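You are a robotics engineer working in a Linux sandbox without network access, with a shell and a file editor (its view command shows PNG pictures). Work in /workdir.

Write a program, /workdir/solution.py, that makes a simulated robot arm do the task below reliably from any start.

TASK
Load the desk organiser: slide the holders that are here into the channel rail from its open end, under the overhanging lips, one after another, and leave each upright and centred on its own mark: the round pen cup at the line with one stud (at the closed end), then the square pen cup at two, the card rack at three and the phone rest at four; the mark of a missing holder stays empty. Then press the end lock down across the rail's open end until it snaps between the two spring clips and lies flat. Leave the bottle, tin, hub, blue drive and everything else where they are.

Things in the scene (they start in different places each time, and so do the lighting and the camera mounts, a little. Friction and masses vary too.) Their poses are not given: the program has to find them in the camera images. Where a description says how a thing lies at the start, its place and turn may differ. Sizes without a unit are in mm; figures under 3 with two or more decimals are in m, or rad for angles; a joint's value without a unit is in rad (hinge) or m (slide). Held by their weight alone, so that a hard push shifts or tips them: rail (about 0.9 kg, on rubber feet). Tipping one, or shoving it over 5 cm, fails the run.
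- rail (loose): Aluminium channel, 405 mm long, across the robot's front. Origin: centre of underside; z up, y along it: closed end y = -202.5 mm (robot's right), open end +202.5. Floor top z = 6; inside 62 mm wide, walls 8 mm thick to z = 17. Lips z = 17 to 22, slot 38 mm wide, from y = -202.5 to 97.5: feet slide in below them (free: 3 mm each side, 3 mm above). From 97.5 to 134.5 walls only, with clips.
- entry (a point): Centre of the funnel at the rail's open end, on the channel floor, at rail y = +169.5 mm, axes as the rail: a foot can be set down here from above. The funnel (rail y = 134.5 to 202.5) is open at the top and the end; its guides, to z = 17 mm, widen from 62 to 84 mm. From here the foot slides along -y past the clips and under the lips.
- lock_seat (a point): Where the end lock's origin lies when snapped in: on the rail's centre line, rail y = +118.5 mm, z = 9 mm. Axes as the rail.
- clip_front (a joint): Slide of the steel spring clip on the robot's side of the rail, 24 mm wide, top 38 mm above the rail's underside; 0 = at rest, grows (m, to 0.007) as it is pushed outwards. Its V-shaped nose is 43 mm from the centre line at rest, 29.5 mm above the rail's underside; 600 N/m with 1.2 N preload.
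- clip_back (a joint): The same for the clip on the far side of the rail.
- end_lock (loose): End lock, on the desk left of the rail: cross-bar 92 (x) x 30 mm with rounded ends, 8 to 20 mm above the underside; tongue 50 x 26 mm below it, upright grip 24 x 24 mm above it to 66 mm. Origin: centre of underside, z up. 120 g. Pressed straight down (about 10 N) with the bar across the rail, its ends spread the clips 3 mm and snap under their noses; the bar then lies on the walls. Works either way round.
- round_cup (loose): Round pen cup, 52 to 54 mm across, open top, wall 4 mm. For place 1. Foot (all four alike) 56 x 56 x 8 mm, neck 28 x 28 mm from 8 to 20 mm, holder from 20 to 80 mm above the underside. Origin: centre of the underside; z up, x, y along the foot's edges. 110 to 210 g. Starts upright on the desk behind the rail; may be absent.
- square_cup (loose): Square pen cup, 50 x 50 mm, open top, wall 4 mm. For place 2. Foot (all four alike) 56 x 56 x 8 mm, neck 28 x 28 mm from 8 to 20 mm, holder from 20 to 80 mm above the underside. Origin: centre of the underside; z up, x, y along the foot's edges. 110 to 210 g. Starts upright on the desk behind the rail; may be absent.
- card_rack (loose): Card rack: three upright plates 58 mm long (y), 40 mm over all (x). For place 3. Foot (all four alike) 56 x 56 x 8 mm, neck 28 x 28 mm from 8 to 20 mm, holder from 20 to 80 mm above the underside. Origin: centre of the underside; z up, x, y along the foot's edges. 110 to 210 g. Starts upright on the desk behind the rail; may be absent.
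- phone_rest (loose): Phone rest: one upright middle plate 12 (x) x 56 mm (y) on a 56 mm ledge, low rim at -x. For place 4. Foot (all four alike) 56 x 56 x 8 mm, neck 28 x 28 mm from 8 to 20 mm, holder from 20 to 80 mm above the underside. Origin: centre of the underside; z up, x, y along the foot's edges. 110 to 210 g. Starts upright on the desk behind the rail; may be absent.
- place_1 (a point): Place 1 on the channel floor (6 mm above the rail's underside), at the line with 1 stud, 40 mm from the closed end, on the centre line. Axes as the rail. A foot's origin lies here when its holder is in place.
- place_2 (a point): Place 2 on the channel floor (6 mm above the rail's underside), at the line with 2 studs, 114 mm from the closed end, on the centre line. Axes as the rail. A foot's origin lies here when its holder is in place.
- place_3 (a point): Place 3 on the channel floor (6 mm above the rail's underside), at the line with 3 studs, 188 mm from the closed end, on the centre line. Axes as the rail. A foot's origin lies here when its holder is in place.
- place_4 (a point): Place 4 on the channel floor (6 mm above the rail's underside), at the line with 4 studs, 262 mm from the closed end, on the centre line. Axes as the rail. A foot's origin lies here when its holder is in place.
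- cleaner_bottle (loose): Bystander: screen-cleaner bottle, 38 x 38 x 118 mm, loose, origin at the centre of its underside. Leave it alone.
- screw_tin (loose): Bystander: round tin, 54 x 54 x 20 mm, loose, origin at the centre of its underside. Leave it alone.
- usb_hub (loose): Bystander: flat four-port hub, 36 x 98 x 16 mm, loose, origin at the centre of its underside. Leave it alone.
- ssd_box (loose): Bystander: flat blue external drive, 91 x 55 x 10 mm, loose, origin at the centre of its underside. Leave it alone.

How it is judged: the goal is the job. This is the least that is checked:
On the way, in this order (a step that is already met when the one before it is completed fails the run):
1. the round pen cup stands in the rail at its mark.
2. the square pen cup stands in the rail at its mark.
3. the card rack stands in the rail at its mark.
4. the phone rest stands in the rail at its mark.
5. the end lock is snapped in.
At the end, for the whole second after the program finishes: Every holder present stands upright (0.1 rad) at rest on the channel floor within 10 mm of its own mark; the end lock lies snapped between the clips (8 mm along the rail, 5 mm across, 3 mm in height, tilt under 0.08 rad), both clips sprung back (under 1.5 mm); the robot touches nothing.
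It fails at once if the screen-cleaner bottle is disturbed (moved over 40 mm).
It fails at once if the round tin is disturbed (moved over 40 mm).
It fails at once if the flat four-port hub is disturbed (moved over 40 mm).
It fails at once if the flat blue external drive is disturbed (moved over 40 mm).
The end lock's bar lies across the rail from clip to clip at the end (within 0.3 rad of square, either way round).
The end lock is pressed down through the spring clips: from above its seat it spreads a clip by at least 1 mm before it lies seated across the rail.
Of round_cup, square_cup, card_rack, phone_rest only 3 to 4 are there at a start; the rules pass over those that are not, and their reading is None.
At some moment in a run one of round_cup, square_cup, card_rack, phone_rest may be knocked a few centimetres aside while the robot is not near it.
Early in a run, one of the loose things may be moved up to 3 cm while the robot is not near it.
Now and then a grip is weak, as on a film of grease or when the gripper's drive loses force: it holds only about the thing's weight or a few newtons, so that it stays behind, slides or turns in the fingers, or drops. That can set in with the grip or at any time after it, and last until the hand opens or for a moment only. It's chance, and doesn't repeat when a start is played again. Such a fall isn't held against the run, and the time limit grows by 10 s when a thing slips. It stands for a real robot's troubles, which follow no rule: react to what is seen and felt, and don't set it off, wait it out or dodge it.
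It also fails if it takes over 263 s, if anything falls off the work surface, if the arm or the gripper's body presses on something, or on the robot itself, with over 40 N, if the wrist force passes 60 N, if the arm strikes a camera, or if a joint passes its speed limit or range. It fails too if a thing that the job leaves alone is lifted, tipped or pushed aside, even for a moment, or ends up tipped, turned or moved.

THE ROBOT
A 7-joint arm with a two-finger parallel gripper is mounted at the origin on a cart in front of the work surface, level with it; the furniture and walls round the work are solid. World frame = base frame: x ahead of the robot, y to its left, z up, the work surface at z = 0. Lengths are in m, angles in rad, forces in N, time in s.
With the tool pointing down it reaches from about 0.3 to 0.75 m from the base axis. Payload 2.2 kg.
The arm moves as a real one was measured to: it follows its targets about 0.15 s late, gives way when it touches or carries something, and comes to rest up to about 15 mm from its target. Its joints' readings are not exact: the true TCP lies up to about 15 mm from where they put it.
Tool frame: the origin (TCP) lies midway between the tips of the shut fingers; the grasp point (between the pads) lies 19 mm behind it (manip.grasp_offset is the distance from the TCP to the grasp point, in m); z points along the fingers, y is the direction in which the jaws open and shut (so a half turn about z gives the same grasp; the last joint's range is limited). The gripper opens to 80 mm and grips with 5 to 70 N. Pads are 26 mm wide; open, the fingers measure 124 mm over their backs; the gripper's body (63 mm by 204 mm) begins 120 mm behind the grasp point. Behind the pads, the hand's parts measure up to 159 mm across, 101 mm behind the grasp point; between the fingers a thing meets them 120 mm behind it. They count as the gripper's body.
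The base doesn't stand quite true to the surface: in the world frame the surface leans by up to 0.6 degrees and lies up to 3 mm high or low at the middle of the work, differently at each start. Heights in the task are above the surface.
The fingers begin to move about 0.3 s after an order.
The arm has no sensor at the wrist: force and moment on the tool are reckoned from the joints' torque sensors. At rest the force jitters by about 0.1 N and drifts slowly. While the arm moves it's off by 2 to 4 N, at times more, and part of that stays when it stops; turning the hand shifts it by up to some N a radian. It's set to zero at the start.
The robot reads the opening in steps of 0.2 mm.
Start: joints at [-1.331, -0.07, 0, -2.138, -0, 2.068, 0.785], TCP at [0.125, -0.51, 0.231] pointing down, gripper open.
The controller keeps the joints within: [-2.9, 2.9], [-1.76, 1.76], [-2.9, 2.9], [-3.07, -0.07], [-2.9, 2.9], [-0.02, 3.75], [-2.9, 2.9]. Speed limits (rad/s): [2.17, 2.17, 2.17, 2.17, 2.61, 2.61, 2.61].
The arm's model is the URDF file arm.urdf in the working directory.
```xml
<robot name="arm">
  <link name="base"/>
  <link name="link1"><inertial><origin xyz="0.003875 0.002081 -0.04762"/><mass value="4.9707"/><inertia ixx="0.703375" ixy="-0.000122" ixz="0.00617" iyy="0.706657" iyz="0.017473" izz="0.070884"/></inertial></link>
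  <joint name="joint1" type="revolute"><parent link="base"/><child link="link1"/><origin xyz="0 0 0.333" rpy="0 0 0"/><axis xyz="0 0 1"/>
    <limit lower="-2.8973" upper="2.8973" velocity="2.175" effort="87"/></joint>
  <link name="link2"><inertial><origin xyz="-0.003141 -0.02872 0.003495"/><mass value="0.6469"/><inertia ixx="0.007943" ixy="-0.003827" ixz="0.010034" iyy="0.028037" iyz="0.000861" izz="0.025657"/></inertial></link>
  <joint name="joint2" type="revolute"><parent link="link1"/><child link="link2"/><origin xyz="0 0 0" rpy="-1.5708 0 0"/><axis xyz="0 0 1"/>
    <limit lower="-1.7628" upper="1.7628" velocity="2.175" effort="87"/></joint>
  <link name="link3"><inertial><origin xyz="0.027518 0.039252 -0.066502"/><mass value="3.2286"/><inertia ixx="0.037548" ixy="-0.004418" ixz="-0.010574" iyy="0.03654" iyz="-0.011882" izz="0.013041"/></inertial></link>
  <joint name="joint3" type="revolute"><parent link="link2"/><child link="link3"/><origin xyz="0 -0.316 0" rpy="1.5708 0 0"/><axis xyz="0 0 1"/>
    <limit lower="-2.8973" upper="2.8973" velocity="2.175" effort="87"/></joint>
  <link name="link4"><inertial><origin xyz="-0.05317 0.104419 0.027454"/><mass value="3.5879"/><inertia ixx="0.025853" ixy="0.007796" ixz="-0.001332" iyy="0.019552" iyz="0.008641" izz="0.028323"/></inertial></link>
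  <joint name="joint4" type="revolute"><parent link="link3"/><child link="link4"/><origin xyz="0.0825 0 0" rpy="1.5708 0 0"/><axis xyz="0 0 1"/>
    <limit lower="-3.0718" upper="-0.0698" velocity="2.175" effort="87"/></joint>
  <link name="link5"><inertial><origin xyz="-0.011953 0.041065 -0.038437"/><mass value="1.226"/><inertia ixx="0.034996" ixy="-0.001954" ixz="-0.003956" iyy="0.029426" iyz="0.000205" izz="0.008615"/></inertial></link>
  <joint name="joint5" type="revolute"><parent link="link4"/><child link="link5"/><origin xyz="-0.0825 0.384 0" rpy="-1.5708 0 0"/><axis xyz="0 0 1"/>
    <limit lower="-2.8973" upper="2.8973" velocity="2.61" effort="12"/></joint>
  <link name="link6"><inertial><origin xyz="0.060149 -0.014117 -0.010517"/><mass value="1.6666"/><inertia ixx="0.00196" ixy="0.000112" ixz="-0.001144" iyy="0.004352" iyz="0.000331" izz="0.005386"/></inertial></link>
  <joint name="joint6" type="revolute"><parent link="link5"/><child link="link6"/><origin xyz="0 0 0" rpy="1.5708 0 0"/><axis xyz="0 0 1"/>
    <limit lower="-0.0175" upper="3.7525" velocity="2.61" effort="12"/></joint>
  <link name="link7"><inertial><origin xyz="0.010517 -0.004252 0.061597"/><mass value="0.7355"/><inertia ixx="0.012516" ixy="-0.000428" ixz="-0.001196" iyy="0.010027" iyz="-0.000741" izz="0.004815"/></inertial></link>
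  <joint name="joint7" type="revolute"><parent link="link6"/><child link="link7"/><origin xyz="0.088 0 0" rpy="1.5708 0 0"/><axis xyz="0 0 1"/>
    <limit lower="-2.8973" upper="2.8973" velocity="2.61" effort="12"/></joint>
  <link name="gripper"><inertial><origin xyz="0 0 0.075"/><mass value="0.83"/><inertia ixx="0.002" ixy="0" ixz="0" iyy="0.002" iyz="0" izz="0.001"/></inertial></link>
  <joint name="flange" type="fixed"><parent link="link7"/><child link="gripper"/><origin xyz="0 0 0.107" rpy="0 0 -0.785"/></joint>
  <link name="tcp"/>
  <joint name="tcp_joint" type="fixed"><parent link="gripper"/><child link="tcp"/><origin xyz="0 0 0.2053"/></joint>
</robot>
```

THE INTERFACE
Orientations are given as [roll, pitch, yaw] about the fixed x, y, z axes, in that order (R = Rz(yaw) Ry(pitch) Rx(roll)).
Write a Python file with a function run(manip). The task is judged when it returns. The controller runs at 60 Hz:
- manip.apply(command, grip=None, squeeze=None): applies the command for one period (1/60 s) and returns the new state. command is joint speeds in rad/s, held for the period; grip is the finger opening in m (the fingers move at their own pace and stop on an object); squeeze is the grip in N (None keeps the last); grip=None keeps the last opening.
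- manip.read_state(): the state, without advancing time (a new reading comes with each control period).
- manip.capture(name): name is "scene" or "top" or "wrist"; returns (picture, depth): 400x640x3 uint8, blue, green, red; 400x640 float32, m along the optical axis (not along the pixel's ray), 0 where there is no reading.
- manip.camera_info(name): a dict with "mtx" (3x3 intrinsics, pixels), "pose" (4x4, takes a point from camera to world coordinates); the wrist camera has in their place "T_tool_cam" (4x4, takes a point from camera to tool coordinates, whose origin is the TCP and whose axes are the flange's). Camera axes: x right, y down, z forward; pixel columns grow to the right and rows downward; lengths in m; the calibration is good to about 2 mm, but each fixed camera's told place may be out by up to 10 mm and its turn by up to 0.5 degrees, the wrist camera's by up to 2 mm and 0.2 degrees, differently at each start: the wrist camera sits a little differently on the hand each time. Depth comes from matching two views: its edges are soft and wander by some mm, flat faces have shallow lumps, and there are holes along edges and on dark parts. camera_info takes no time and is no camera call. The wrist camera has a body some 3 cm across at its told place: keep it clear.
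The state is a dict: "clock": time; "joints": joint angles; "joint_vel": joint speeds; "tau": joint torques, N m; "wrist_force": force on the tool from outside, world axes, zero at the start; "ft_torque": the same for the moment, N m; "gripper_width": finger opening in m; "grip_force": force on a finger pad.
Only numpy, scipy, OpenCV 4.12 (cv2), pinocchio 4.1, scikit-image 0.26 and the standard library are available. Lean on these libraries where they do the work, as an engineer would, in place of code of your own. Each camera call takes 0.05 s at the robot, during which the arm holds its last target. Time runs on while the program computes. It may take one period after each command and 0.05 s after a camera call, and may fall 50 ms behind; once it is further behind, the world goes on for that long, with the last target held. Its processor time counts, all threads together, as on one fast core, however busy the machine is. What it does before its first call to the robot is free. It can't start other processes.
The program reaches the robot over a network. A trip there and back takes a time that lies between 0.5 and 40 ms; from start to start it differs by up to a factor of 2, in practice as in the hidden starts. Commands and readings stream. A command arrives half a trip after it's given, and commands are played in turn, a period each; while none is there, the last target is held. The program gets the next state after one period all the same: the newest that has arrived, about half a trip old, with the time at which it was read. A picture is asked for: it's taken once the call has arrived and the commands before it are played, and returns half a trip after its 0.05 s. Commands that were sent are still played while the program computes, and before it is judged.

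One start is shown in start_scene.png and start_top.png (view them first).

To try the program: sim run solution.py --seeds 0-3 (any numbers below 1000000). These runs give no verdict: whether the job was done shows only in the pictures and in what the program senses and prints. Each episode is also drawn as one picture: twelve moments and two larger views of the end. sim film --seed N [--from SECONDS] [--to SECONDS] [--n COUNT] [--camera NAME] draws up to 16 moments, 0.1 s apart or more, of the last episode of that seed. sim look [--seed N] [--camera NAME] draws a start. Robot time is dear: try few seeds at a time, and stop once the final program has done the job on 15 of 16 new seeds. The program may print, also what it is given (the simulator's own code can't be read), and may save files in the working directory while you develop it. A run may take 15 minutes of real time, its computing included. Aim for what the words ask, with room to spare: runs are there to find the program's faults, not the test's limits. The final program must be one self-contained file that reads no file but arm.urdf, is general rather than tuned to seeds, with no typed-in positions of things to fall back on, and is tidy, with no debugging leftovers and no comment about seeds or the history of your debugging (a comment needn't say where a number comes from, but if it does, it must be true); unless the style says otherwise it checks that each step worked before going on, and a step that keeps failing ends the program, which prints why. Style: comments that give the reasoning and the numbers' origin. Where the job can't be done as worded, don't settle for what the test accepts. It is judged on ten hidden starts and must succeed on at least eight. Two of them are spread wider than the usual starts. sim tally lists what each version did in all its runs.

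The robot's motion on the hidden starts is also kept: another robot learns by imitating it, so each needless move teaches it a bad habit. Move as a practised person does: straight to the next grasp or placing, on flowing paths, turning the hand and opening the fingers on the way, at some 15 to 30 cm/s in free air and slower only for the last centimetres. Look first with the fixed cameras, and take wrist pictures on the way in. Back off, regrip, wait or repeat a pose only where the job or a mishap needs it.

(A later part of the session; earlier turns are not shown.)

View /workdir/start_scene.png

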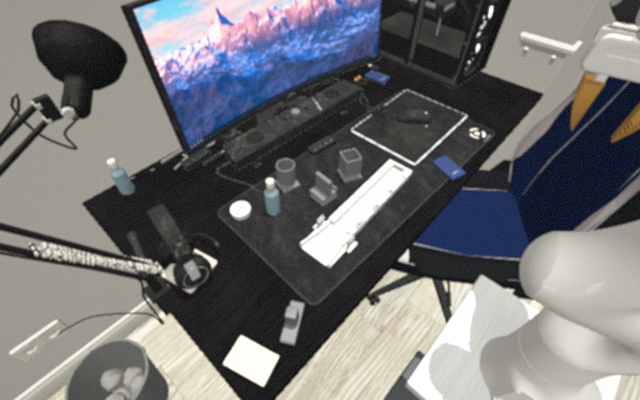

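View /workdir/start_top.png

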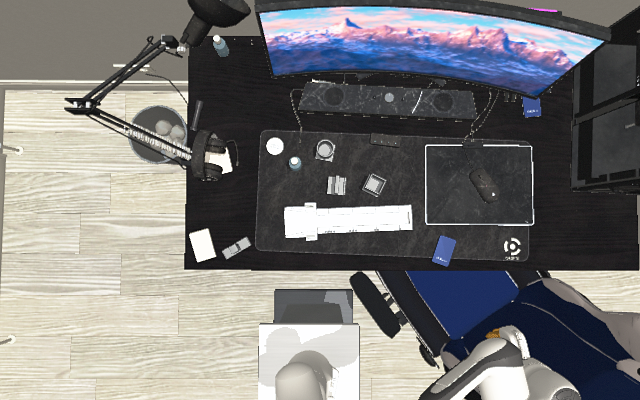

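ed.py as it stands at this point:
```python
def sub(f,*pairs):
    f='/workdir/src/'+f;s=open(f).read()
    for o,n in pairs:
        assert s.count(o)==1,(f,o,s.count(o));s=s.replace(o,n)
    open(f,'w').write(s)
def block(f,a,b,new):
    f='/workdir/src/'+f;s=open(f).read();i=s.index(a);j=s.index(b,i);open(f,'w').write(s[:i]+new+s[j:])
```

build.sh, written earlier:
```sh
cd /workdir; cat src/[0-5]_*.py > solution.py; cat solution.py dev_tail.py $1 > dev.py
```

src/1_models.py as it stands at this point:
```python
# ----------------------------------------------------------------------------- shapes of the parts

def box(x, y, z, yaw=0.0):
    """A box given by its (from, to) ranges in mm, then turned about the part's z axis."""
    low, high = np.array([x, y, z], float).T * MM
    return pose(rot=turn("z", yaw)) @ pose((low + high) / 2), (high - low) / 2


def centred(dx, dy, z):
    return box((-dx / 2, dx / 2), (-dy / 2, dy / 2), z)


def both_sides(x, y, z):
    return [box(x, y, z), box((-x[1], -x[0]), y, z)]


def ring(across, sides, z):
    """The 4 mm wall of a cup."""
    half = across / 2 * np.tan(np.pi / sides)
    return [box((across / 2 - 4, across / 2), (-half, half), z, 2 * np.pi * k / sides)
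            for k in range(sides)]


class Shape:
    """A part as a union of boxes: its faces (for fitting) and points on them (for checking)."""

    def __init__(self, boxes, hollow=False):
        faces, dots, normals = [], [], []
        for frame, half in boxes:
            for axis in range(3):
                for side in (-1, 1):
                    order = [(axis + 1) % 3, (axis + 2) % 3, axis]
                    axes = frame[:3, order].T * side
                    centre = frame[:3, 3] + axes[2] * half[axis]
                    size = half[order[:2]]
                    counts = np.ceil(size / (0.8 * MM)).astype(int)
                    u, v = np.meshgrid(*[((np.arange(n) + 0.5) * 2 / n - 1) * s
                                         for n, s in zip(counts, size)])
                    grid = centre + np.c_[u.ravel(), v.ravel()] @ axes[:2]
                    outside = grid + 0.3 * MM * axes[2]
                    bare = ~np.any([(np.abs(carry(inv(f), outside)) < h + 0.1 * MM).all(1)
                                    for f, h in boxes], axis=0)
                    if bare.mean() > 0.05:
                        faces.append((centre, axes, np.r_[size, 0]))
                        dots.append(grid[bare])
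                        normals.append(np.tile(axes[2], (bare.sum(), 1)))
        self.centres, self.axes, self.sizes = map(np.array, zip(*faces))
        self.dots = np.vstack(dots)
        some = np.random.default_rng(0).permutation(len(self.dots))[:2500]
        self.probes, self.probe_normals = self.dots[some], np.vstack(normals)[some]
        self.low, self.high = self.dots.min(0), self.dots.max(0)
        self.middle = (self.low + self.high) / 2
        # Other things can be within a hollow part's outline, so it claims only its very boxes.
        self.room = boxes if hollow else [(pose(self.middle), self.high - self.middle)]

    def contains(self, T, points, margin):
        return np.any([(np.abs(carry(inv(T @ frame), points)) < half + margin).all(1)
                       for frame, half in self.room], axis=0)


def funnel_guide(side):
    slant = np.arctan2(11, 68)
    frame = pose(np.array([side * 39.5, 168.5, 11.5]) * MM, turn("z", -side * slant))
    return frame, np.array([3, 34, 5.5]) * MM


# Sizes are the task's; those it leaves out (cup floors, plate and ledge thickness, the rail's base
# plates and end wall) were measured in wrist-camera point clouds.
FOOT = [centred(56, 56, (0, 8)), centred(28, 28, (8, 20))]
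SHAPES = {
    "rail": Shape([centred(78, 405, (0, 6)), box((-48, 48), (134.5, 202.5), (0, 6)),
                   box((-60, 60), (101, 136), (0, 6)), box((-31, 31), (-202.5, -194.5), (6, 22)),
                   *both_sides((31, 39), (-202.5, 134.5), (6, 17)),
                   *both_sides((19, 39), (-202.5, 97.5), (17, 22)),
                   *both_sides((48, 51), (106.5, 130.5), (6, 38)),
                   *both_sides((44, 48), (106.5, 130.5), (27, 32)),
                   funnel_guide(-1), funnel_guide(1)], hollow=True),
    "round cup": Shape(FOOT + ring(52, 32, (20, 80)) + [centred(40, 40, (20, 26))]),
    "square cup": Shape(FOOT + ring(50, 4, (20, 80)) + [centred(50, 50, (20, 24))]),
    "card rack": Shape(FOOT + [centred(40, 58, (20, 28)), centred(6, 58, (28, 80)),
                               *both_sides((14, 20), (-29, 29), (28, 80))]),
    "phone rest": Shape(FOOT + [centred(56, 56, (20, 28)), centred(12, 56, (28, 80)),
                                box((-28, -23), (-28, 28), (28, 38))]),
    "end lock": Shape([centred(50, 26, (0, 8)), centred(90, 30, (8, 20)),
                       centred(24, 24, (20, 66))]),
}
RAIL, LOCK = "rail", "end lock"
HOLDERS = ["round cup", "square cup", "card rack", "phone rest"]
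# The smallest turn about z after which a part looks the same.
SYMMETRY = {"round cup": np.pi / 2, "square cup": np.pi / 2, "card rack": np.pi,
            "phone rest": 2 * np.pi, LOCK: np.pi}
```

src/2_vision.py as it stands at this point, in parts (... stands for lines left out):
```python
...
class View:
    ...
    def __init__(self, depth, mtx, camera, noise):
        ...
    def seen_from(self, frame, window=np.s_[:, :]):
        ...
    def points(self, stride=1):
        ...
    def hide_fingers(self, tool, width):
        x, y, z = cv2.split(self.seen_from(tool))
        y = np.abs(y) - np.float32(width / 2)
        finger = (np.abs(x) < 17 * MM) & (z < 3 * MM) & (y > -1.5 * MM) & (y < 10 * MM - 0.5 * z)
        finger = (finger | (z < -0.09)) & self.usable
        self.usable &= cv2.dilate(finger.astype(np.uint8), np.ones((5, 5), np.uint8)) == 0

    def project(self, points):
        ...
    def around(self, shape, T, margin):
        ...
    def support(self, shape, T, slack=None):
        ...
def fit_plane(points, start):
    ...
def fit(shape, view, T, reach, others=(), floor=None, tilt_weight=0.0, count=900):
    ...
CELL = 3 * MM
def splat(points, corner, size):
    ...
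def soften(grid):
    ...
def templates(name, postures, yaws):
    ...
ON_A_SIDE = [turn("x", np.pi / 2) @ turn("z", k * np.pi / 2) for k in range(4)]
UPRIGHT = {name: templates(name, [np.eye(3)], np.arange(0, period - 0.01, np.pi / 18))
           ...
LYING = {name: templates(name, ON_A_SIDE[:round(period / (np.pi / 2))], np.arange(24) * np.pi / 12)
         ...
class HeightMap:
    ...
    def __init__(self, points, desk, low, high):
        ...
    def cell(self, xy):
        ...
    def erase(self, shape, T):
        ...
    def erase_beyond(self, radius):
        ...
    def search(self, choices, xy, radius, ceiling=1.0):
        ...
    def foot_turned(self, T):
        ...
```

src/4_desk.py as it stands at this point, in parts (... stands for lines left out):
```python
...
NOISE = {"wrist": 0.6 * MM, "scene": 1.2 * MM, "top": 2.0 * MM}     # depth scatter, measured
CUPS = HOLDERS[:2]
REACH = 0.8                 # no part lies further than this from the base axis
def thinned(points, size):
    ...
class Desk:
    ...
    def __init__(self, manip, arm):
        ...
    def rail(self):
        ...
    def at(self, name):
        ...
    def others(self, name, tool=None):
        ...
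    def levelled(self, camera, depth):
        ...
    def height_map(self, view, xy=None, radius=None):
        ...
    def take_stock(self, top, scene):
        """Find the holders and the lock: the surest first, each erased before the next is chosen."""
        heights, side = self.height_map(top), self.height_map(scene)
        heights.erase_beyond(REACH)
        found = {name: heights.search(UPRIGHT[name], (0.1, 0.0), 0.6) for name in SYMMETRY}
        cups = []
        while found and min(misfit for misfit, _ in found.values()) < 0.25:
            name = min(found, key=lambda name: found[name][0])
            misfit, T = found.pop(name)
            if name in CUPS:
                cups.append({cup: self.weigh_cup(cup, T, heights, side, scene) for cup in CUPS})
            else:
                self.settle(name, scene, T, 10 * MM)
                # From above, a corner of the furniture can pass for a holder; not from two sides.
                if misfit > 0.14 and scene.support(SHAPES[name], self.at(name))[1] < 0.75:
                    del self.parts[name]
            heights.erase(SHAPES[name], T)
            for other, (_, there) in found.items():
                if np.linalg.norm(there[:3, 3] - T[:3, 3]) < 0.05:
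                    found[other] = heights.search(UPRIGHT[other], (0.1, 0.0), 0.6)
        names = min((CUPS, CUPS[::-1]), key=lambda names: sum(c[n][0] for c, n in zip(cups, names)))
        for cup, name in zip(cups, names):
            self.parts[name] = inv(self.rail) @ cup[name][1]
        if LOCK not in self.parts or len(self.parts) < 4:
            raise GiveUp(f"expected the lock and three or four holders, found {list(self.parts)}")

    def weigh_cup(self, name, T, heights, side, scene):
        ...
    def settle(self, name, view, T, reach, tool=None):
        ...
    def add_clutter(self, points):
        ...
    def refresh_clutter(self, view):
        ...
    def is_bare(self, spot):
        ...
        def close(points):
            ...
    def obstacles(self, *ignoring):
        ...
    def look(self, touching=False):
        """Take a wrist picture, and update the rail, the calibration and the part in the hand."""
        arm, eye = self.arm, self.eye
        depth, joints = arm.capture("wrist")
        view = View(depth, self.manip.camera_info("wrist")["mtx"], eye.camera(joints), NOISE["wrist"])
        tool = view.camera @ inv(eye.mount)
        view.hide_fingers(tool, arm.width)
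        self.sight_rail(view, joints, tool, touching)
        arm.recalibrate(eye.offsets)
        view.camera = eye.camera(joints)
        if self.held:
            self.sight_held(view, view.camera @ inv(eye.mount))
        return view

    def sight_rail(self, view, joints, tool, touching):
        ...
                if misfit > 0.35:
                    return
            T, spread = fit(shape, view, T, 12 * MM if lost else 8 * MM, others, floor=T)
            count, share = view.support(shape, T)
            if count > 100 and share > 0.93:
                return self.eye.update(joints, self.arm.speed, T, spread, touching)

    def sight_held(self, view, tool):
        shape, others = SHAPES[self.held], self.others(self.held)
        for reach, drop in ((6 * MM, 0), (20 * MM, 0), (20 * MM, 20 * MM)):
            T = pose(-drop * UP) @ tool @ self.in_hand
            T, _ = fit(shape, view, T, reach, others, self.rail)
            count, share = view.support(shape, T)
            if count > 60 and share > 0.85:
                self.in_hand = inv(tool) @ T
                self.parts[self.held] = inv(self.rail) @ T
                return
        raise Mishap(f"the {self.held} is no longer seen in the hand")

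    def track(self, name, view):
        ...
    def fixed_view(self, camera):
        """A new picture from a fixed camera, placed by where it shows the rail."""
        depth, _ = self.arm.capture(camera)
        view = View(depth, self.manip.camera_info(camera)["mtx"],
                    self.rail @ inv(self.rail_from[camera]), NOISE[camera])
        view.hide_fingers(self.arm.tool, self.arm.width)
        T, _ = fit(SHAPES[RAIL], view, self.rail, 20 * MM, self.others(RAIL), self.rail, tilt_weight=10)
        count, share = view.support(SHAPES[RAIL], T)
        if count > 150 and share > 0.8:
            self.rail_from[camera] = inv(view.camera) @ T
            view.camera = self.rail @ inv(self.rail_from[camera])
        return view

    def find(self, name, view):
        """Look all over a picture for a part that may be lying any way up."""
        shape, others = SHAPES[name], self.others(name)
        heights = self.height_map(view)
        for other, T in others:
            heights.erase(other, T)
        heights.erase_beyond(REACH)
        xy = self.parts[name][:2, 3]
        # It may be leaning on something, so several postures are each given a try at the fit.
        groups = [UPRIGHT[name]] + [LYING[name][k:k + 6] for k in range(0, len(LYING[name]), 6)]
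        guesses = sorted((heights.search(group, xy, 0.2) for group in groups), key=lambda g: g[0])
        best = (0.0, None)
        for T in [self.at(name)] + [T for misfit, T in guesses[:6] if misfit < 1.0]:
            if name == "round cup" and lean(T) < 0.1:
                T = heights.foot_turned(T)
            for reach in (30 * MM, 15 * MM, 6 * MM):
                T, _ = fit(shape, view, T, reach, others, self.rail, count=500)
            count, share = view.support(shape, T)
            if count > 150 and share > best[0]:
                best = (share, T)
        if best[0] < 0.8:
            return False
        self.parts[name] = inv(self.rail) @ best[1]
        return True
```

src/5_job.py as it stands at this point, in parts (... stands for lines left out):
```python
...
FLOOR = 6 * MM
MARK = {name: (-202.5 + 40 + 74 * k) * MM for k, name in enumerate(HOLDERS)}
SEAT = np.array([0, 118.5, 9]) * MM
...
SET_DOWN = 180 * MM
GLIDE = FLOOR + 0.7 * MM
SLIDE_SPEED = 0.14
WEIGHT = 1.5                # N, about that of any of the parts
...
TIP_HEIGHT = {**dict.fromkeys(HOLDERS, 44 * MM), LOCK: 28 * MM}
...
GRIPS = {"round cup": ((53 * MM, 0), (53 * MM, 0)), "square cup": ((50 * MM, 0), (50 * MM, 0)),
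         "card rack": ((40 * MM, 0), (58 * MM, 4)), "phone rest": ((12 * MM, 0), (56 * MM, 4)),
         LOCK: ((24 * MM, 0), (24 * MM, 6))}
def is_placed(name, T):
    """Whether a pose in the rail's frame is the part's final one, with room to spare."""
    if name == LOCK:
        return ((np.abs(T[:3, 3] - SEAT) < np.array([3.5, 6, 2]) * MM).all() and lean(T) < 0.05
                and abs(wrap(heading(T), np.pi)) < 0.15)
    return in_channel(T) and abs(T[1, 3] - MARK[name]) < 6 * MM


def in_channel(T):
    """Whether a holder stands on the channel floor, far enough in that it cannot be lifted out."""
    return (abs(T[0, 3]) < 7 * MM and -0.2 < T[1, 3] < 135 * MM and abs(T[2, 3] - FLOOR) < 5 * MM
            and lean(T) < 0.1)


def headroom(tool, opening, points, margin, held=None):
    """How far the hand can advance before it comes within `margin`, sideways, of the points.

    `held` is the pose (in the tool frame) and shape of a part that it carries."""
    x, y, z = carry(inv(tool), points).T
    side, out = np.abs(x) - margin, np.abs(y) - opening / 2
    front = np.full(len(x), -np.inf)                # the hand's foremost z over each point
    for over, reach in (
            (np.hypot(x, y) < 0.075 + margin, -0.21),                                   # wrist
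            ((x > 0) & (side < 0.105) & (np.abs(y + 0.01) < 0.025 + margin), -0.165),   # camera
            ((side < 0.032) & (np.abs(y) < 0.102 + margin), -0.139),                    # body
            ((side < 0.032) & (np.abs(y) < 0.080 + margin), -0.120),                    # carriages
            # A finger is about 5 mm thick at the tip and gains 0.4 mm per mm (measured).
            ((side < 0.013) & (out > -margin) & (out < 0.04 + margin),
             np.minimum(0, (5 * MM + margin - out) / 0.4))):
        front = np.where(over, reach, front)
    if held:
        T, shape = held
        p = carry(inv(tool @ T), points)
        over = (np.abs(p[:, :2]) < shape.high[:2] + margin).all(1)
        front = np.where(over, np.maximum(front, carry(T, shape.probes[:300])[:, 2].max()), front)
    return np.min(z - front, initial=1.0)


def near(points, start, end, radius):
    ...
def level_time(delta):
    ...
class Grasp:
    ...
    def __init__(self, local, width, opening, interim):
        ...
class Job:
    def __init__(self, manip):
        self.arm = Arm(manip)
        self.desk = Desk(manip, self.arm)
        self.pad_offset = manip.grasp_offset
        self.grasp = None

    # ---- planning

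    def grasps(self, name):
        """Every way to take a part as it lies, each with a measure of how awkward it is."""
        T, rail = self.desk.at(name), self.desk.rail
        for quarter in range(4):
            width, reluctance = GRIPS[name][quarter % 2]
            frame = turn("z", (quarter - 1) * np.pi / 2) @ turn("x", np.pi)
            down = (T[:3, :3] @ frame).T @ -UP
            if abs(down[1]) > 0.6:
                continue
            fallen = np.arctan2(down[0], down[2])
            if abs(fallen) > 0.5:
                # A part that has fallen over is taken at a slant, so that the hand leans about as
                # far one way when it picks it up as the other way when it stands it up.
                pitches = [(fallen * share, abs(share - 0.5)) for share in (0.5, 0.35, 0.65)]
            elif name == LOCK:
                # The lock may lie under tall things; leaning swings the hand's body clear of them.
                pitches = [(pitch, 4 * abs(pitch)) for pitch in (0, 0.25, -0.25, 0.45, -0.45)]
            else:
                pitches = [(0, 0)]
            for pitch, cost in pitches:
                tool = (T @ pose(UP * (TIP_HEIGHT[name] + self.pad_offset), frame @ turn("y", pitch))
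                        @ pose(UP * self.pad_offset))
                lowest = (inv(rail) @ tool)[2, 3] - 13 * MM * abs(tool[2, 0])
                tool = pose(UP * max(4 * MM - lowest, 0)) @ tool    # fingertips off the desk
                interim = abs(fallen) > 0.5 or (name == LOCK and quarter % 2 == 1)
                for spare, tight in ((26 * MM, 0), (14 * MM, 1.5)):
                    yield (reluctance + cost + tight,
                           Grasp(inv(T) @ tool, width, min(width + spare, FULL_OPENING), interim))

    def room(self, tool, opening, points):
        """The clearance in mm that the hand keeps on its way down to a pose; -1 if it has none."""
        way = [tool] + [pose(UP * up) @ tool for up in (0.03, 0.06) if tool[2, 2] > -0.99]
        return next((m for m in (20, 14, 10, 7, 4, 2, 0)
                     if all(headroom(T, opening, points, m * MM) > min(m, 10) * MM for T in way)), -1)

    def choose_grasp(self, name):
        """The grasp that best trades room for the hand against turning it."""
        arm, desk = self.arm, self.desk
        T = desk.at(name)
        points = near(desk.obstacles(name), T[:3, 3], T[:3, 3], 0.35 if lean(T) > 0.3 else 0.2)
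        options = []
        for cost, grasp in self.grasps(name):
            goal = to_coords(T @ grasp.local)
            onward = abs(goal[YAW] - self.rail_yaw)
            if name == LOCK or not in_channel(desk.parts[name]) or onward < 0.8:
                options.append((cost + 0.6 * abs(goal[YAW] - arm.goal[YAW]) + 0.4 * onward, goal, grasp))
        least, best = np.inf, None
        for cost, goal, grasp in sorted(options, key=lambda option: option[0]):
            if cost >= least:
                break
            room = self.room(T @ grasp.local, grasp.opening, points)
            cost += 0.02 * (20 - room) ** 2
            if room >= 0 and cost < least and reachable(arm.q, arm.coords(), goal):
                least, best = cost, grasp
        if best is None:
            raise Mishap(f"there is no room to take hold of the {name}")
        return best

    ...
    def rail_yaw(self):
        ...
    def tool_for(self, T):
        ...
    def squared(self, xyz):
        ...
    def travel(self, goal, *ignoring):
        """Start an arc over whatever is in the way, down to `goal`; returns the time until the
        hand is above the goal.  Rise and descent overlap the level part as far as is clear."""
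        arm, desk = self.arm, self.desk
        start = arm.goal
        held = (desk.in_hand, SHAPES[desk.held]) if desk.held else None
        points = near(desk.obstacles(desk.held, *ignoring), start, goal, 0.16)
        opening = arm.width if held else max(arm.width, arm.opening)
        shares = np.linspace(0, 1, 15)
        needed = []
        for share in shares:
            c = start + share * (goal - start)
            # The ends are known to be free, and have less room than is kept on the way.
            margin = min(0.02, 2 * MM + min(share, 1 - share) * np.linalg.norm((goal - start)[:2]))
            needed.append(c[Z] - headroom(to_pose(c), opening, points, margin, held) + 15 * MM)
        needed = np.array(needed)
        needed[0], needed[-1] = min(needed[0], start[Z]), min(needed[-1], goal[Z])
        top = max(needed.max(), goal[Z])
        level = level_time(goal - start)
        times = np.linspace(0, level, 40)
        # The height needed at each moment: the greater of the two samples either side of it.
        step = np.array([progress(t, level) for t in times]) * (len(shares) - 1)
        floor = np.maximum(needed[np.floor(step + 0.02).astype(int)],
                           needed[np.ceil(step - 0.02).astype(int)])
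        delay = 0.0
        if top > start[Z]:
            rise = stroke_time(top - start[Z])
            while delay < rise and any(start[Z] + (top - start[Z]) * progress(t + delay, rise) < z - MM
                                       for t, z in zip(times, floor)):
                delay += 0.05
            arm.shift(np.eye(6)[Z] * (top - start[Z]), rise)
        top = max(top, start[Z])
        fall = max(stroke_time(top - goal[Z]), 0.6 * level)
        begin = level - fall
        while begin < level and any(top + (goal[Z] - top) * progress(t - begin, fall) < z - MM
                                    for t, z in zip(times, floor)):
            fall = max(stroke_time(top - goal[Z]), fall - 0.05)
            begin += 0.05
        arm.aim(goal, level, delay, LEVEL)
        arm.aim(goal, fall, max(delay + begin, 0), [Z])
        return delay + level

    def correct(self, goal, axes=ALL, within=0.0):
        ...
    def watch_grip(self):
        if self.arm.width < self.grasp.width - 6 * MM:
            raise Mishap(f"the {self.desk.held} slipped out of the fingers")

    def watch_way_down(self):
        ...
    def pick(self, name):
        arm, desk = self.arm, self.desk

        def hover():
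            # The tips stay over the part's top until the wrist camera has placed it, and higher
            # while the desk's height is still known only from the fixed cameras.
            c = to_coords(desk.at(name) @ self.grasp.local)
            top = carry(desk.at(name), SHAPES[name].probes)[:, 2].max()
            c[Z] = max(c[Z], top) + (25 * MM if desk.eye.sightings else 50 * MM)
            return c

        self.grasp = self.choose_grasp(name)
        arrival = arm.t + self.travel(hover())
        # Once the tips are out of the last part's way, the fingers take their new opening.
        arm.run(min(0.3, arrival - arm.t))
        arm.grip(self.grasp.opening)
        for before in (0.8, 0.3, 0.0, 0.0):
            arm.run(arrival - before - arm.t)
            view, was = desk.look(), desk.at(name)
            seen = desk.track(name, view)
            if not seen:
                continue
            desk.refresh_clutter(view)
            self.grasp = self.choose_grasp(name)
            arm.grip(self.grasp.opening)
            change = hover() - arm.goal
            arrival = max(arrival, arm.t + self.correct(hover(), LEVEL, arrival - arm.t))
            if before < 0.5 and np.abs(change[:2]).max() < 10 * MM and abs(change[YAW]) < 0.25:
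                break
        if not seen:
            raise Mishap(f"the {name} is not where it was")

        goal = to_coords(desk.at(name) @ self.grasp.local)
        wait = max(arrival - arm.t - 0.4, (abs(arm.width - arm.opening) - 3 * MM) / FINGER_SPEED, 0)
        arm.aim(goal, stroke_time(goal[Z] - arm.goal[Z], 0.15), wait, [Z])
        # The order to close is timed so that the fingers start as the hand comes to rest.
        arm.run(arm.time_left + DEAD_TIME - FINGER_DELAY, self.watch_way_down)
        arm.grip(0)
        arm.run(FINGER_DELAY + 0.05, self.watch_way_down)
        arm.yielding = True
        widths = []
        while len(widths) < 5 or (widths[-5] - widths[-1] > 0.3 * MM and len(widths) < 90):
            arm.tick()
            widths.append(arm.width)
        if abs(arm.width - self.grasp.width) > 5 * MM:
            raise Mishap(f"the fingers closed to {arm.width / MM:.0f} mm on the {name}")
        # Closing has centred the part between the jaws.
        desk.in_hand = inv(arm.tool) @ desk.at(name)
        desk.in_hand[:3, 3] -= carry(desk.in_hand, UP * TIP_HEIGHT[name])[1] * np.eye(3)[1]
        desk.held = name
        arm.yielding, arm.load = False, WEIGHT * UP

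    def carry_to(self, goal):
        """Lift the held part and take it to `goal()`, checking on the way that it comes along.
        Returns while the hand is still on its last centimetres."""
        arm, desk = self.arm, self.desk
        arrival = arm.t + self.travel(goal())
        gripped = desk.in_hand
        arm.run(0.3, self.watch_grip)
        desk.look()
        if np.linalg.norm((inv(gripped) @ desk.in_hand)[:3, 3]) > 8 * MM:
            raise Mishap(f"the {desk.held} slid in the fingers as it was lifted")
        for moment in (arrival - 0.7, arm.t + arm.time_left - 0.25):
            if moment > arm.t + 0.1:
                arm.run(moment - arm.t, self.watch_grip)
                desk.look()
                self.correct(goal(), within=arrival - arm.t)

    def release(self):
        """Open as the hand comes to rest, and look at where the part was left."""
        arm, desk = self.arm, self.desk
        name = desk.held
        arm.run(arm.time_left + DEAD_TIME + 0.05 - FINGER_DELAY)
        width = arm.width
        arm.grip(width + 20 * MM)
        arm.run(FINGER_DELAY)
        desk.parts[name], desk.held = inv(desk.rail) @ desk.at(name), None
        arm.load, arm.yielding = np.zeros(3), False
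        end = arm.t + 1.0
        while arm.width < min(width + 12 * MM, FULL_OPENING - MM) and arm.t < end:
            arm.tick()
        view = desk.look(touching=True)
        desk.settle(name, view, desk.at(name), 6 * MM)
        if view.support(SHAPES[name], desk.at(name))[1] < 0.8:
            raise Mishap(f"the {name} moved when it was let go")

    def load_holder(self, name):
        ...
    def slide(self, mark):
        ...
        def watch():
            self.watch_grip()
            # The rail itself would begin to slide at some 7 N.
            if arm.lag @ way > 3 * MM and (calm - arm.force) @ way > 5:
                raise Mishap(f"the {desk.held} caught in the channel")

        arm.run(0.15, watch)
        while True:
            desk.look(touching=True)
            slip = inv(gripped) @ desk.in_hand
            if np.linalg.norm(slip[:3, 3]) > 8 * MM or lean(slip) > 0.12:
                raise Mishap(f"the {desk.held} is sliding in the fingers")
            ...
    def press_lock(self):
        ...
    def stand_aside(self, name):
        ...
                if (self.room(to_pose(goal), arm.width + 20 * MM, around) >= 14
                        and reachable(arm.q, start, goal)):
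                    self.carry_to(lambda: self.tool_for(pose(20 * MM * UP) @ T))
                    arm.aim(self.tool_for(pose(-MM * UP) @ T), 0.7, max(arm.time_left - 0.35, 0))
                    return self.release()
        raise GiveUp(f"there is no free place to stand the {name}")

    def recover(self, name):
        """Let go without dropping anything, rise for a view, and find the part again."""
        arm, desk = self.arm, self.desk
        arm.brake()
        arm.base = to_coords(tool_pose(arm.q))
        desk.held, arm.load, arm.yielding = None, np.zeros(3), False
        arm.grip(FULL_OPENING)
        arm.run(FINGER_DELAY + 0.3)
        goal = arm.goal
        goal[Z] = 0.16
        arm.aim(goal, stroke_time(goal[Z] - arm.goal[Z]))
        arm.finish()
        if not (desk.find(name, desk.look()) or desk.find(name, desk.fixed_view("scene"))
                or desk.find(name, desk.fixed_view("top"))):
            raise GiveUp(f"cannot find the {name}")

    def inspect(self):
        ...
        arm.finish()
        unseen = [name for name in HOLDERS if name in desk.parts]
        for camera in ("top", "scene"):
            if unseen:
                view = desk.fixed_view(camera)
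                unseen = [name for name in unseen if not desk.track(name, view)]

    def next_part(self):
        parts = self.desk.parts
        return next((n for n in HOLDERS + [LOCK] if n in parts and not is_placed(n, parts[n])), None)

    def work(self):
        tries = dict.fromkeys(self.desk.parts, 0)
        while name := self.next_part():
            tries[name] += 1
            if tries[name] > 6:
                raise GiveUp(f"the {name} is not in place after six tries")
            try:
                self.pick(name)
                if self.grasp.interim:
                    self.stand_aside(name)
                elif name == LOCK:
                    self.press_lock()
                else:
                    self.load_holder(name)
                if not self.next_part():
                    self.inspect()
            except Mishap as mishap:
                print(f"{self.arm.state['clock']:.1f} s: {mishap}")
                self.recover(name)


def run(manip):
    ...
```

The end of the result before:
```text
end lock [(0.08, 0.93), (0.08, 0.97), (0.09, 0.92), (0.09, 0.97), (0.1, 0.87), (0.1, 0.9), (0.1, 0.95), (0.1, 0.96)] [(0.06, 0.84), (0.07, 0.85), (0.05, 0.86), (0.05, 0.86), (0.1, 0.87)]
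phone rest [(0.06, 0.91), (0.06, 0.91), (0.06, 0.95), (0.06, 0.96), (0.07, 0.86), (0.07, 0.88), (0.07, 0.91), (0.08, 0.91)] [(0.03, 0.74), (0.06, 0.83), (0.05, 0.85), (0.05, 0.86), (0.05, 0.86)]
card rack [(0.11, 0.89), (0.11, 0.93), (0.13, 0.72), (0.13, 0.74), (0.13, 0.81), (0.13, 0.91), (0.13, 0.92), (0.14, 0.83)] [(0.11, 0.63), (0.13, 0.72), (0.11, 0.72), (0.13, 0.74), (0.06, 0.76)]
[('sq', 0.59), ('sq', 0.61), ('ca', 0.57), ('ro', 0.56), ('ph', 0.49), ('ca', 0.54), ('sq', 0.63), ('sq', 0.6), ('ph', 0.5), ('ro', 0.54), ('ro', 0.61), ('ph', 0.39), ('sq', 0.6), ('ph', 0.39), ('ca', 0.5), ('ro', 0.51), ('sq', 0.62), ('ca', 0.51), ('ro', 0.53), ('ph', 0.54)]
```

```bash
cd /workdir; python3 - <<'E'
from ed import *
sub('1_models.py',("*both_sides((44, 48), (106.5, 130.5), (27, 32)),","*both_sides((44, 48), (106.5, 130.5), (27, 32)),\n                   *both_sides((46, 48), (106.5, 130.5), (32, 35)),"))
sub('2_vision.py',("finger = (finger | (z < -0.09)) & self.usable","finger = (finger | ((z < -0.08) & (np.abs(x) < 0.04) & (y < 0.07))) & self.usable"))
sub('4_desk.py',('''                # From above, a corner of the furniture can pass for a holder; not from two sides.
                if misfit > 0.14 and scene.support(SHAPES[name], self.at(name))[1] < 0.75:
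                    del self.parts[name]
''',''),("misfit, T = found.pop(name)","T = found.pop(name)[1]"),
("        while found and min(misfit for misfit, _ in found.values()) < 0.25:","        # Parts that are there misfit by under 0.2, the best match for a missing one by over 0.35.\n        while found and min(misfit for misfit, _ in found.values()) < 0.28:"),
("self.sight_held(view, view.camera @ inv(eye.mount))","self.sight_held(view, view.camera @ inv(eye.mount), touching)"),
("def sight_held(self, view, tool):","def sight_held(self, view, tool, touching):"),
('''            if count > 60 and share > 0.85:
                self.in_hand = inv(tool) @ T
                self.parts[self.held] = inv(self.rail) @ T
''','''            if count > 35 and share > 0.8:
                seen = inv(tool) @ T
                if touching and self.held == LOCK:
                    # The clips hide the bar's ends, but it cannot have shifted between the jaws.
                    seen[1, 3] = self.in_hand[1, 3]
                self.in_hand = seen
                self.parts[self.held] = inv(self.rail) @ tool @ seen
'''),
("        view.hide_fingers(self.arm.tool, self.arm.width)\n        T, _","        view.hide_fingers(self.arm.tool, self.arm.width)\n        view.usable &= view.seen_from(self.rail)[..., 2] < 0.13     # the rest of the arm\n        T, _"),
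('''    def find(self''','''    def check_marks(self, view):
        """Note the holders that a picture shows to have been knocked off their marks."""
        placed = [name for name in HOLDERS if name in self.parts and is_placed(name, self.parts[name])]
        heights = HeightMap(view.points(1 if view.noise > MM else 2), self.rail, (-0.09, -0.28), (0.09, 0.2))
        knocked = []
        for name in placed:
            T = self.parts[name]
            alike = [t for t in UPRIGHT[name] if abs(wrap(heading(t[0]) - heading(T), SYMMETRY[name])) < 0.1]
            misfit, seen = heights.search(alike, T[:2, 3], 0.04)
            x, y, _ = carry(inv(self.rail), seen[:3, 3])
            # A knock is centimetres; the map is good to some 5 mm.
            if misfit < 0.25 and abs(x) < 12 * MM and abs(y - T[1, 3]) > 10 * MM:
                T[1, 3] = y
                knocked.append(name)
        return knocked

    def find(self'''))
sub('5_job.py',('''    """Whether a holder stands on the channel floor, far enough in that it cannot be lifted out."""
    return (abs(T[0, 3]) < 7 * MM and -0.2 < T[1, 3] < 135 * MM and abs(T[2, 3] - FLOOR) < 5 * MM
            and lean(T) < 0.1)''','''    """Whether a holder stands on the channel floor, lined up to be slid along it."""
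    return (abs(T[0, 3]) < 6 * MM and abs(T[1, 3]) < 0.19 and abs(T[2, 3] - FLOOR) < 4 * MM
            and lean(T) < 0.1 and abs(wrap(heading(T), np.pi / 2)) < 0.2)'''),
("def choose_grasp(self, name):","def choose_grasp(self, name, under_way=False):"),
('''options.append((cost + 0.6 * abs(goal[YAW] - arm.goal[YAW]) + 0.4 * onward, goal, grasp))''',
'''# Turning is better done empty-handed; but once under way, keep to the choice.
                cost += (1.2 if under_way else 0.35) * abs(goal[YAW] - arm.goal[YAW]) + 0.6 * onward
                options.append((cost, goal, grasp))'''),
("        delay = 0.0\n","        # A part is lifted straight up at first: if it stayed behind, a sideways move would tip it.\n        delay = 0.35 if held else 0.0\n"),
("if self.arm.width < self.grasp.width - 6 * MM:","if self.arm.width < self.gripped_width - 4 * MM:"),
("        self.grasp = None\n","        self.grasp = None\n        self.gripped_width = 0.0\n        self.gripped_height = 0.0\n"),
('''        for before in (0.8, 0.3, 0.0, 0.0):
            arm.run(arrival - before - arm.t)
            view, was = desk.look(), desk.at(name)
''','''        if not desk.eye.sightings:
            arm.run(arrival - 1.2 - arm.t)
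            desk.look()
        for before in (0.85, 0.35, 0.0, 0.0):
            arm.run(arrival - before - arm.t)
            view = desk.look()
'''),("            self.grasp = self.choose_grasp(name)\n","            self.grasp = self.choose_grasp(name, under_way=True)\n"),
('''        arm.grip(0)
        arm.run(FINGER_DELAY + 0.05, self.watch_way_down)
''','''        arm.grip(0)
        arm.run(FINGER_DELAY - 0.05, self.watch_way_down)
        # With the arm over by the lock, the top camera has a clear view of the rail.
        if name == LOCK and (knocked := desk.check_marks(desk.fixed_view("top"))):
            raise Mishap(f"the {knocked[0]} has been knocked off its mark")
        arm.run(0.1)
'''),
("        if abs(arm.width - self.grasp.width) > 5 * MM:","        # The pads give by about 2 mm under the squeeze.\n        if abs(arm.width + 2 * MM - self.grasp.width) > 5 * MM:"),
("        desk.held = name\n","        desk.held, self.gripped_width, self.gripped_height = name, arm.width, arm.goal[Z]\n"),
('''        arm.run(0.3, self.watch_grip)
        desk.look()
        if np.linalg.norm((inv(gripped) @ desk.in_hand)[:3, 3]) > 8 * MM:
            raise Mishap(f"the {desk.held} slid in the fingers as it was lifted")
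        for moment in (arrival - 0.7, arm.t + arm.time_left - 0.25):
            if moment > arm.t + 0.1:
                arm.run(moment - arm.t, self.watch_grip)
                desk.look()
                self.correct(goal(), within=arrival - arm.t)
''','''        arm.run(0.28, self.watch_grip)
        desk.look()
        if has_slipped(gripped, desk.in_hand):
            raise Mishap(f"the {desk.held} slid in the fingers as it was lifted")
        self.correct(goal(), within=arrival - arm.t)
        arm.run(arm.time_left - 0.4, self.watch_grip)
        desk.look()
        self.correct(goal())
'''),
('''            slip = inv(gripped) @ desk.in_hand
            if np.linalg.norm(slip[:3, 3]) > 8 * MM or lean(slip) > 0.12:
''','''            if has_slipped(gripped, desk.in_hand):
'''),
("def headroom(",'''def has_slipped(before, after):
    """Whether a part's pose in the hand has changed by more than two fits can differ."""
    change = inv(before) @ after
    return np.linalg.norm(change[:3, 3]) > 7 * MM or lean(change) > 0.12


def headroom('''),
('''        view = desk.look(touching=True)
        desk.settle''','''        if name == LOCK:
            return                      # the fingers still hide it; it is checked from higher up
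        view = desk.look(touching=True)
        desk.settle'''),
)
block('5_job.py','    def recover','    def next_part','''    def rise(self, height):
        """Start straight up, as near to a height as a leaning hand has room for."""
        arm = self.arm
        goal = arm.goal
        points = near(carry(self.desk.rail, self.desk.clutter), goal, goal, 0.35)
        for goal[Z] in np.linspace(max(height, goal[Z]), goal[Z], 5):
            if self.room(to_pose(goal), FULL_OPENING, points) >= 4:
                break
        arm.aim(goal, stroke_time(goal[Z] - arm.goal[Z]))

    def recover(self, name):
        """Let go without dropping anything, rise for a view, and find the part again."""
        arm, desk = self.arm, self.desk
        arm.brake()
        if desk.held and arm.width > self.gripped_width - 4 * MM and not in_channel(desk.parts[name]):
            way = min(self.gripped_height - arm.goal[Z], 0)
            arm.shift(np.eye(6)[Z] * way, stroke_time(way, 0.06))
            while arm.strokes and arm.lag[2] > -4 * MM:
                arm.tick()
            arm.brake()
        arm.shift(np.r_[-arm.lag, 0, 0, 0], 0.3)        # stop leaning on whatever was met
        arm.load, arm.yielding = np.zeros(3), False
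        if desk.held:
            desk.parts[name], desk.held = inv(desk.rail) @ desk.at(name), None
        if arm.opening == 0 and arm.width > 3 * MM:
            arm.grip(arm.width + 20 * MM)
            arm.run(FINGER_DELAY + 0.2)
        self.rise(0.16)
        arm.run(arm.time_left - FINGER_DELAY)
        arm.grip(FULL_OPENING)
        arm.finish()
        for camera in ("wrist", "scene", "top") * 2:
            if desk.find(name, desk.look() if camera == "wrist" else desk.fixed_view(camera)):
                return
            if camera == "top":
                # The hand may be what hides it: draw back towards the base, and look again.
                goal = arm.goal
                goal[:2] *= max(1 - 0.1 / np.hypot(*goal[:2]), 0.35 / np.hypot(*goal[:2]))
                goal[Z], goal[4:] = 0.24, 0
                self.travel(goal)
                arm.finish()
        raise GiveUp(f"cannot find the {name}")

    def inspect(self):
        """Rise clear of the rail, and see that the lock and the holders are as they should be."""
        arm, desk = self.arm, self.desk
        self.rise(0.16)
        arm.grip(FULL_OPENING)
        arm.finish()
        view = desk.look()
        if not (desk.track(LOCK, view) or desk.find(LOCK, view)):
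            raise Mishap("the end lock is not to be seen at its seat")
        for view in (view, desk.fixed_view("top")):
            desk.check_marks(view)

''')
sub('5_job.py',('''                if not self.next_part():
                    self.inspect()
''','''                if not self.next_part():
                    name = LOCK
                    self.inspect()
'''))
E
cat >> dev_tail.py <<'E'
spy(Desk,'check_marks',lambda d,r,a,ms:ev('  marks',r,sups(),'%.0fms'%ms))
E
sh build.sh; sim run dev.py --seeds 1-8
```

```text
seed 1: ran (35.48 s, 0.68 s of it while the program computed)
  peaks (forces smoothed over 0.04 s; joint_speed as a share of its limit): {'wrist_N': 11.83, 'joint_speed': 0.54}
  printed:
    done: the holders stand on their marks and the end lock is in
    final {'phon': array([ 0.6,  0.5,  5.9,  0.2,  0.1, -0.4]), 'end ': array([ 0.4, -0.1,  9. , -0.4, -0.1,  1.2]), 'card': array([-0. , -0.4,  5.9,  0.1, -0.1, -0.3]), 'roun': array([ 1.2,  0.1,  5.8, -0.4, -0.2, 89.9])}
    offs [-3.1 15.2  4.2 -5.2 15.6  9.5 11.4] tag 945363317
seed 2: ran (40.06 s, 0.72 s of it while the program computed)
  peaks (forces smoothed over 0.04 s; joint_speed as a share of its limit): {'wrist_N': 11.33, 'joint_speed': 0.57}
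  printed:
    done: the holders stand on their marks and the end lock is in
    final {'phon': array([  0.1,   0.1,   5.9,  -0.1,   0.2, 179.6]), 'card': array([-0.2,  0.5,  6. , -0.2, -0.2, -0.1]), 'end ': array([ 0.1,  0.6,  9.1,  0.5,  0. , -0.2]), 'squa': array([ 0.2,  0.1,  6. , -0. , -0.1, 89.8]), 'roun': array([ 0.3, -0.1,  6. , -0. , -0.2, 91.1])}
    offs [-5.2 12.5  0.9 -5.8 15.4  9.  10.5] tag 963075687
seed 3: ran (33.67 s, 0.68 s of it while the program computed)
  peaks (forces smoothed over 0.04 s; joint_speed as a share of its limit): {'wrist_N': 10.13, 'joint_speed': 0.75}
  printed:
    done: the holders stand on their marks and the end lock is in
    final {'phon': array([  0.6,  -0.9,   5.9,   0.2,  -0. , 179.4]), 'end ': array([   0.2,   -0.7,    9. ,    0.3,   -0. , -179.9]), 'card': array([ 0.6, -0.2,  5.9, -0. , -0.3,  0.2]), 'roun': array([ 0.6, -0.6,  5.9,  0.4, -0.4, 89.1])}
    offs [ 0.7 12.9  1.4 -6.1 15.1  9.8 12.2] tag 943782416
seed 4: ran (37.98 s, 0.91 s of it while the program computed)
  peaks (forces smoothed over 0.04 s; joint_speed as a share of its limit): {'wrist_N': 11.33, 'joint_speed': 0.67}
  printed:
    20.7 s: the phone rest slid in the fingers as it was lifted
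    done: the holders stand on their marks and the end lock is in
    final {'end ': array([ 0.5, -0.5,  9.1, -0.2, -0. ,  0.3]), 'phon': array([  0.4,  -0.4,   6.1,   0. ,   0.2, 179.6]), 'card': array([ -0.3,  -0.1,   6.1,   0.1,   0. , 179.7]), 'squa': array([ 0.6,  0.1,  6.1, -0.2, -0.2, 89.8])}
    offs [ 0.9 17.3  4.6 -2.5 13.9  8.1 15.3] tag 972126975
seed 5: ran (34.93 s, 0.75 s of it while the program computed)
  peaks (forces smoothed over 0.04 s; joint_speed as a share of its limit): {'wrist_N': 10.75, 'joint_speed': 0.62}
  printed:
    done: the holders stand on their marks and the end lock is in
    final {'end ': array([   1.2,    0.1,    9. ,   -0.7,   -0.2, -180. ]), 'phon': array([   0.9,   -1.8,    5.9,   -0.1,    0.2, -179.7]), 'roun': array([ 0.2, -1. ,  6. ,  0.3,  0.1, 88.9]), 'squa': array([ 0.4, -0.5,  5.9, -0. , -0.2, 90.2])}
    offs [-6.8 12.   2.1 -6.8 15.9 10.2 10. ] tag 987805619
seed 6: ran (40.49 s, 2.33 s of it while the program computed)
  peaks (forces smoothed over 0.04 s; joint_speed as a share of its limit): {'wrist_N': 4.72, 'joint_speed': 0.68}
  printed:
    28.3 s: the round cup has been knocked off its mark
    32.7 s: the round cup is not where it was
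    33.6 s: there is no room to take hold of the round cup
    35.4 s: the round cup is not where it was
    37.1 s: the round cup is not where it was
    38.1 s: there is no room to take hold of the round cup
    stopped: the round cup is not in place after six tries
    final {'end ': array([ -55.7,  266. ,   -6.3,   88.6,    0.1, -166.5]), 'card': array([ 0.2, -0.2,  5.8,  0.7, -0. , -1.1]), 'roun': array([-1.9, 94.1,  3. ,  1. , -1.8, 58. ]), 'squa': array([  0.2, -41.5,   5.9,   0.1,  -0.1,  -0.1])}
    offs [-3.  14.4  2.8 -6.2 15.1  9.7 11.4] tag 190810
seed 7: ran (33.83 s, 0.76 s of it while the program computed)
  peaks (forces smoothed over 0.04 s; joint_speed as a share of its limit): {'wrist_N': 11.14, 'joint_speed': 0.45}
  printed:
    done: the holders stand on their marks and the end lock is in
    final {'phon': array([   0.3,   -0.9,    5.9,   -0. ,    0.2, -179.8]), 'end ': array([  0.1,  -1.5,   9.2,  -0.1,   0. , 179.5]), 'roun': array([ 0.5, -0.2,  5.9,  0. , -0.4, 89.3]), 'squa': array([ 0.3, -0. ,  6. ,  0.2,  0.1, 90.1])}
    offs [ 0.5 14.   2.3 -2.1 15.2  7.7 12.8] tag 6008059
seed 8: ran (42.68 s, 0.83 s of it while the program computed)
  peaks (forces smoothed over 0.04 s; joint_speed as a share of its limit): {'wrist_N': 10.36, 'joint_speed': 0.8}
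  printed:
    done: the holders stand on their marks and the end lock is in
    final {'end ': array([ 0.3,  0.4,  9.1,  0.5, -0.2, -0.1]), 'phon': array([ 0.4, -1. ,  5.9,  0.1, -0.3,  0. ]), 'card': array([  -0.6,   -0.7,    6. ,   -0.1,   -0.1, -179.9]), 'squa': array([ 0.6, -0.5,  6. , -0.2, -0.2, 89.8]), 'roun': array([ 0.1, -1.3,  6.1, -0. , -0.3, 90.1])}
    offs [ 2.  13.5  2.1 -5.4 16.7  9.3  9.4] tag 41166328
seed 1 drawn, picture: /workdir/pics/film_54_1.png
seed 2 drawn, picture: /workdir/pics/film_54_2.png
seed 3 drawn, picture: /workdir/pics/film_54_3.png
seed 4 drawn, picture: /workdir/pics/film_54_4.png
seed 5 drawn, picture: /workdir/pics/film_54_5.png
seed 6 drawn, picture: /workdir/pics/film_54_6.png
seed 7 drawn, picture: /workdir/pics/film_54_7.png
seed 8 drawn, picture: /workdir/pics/film_54_8.png
8 run
```

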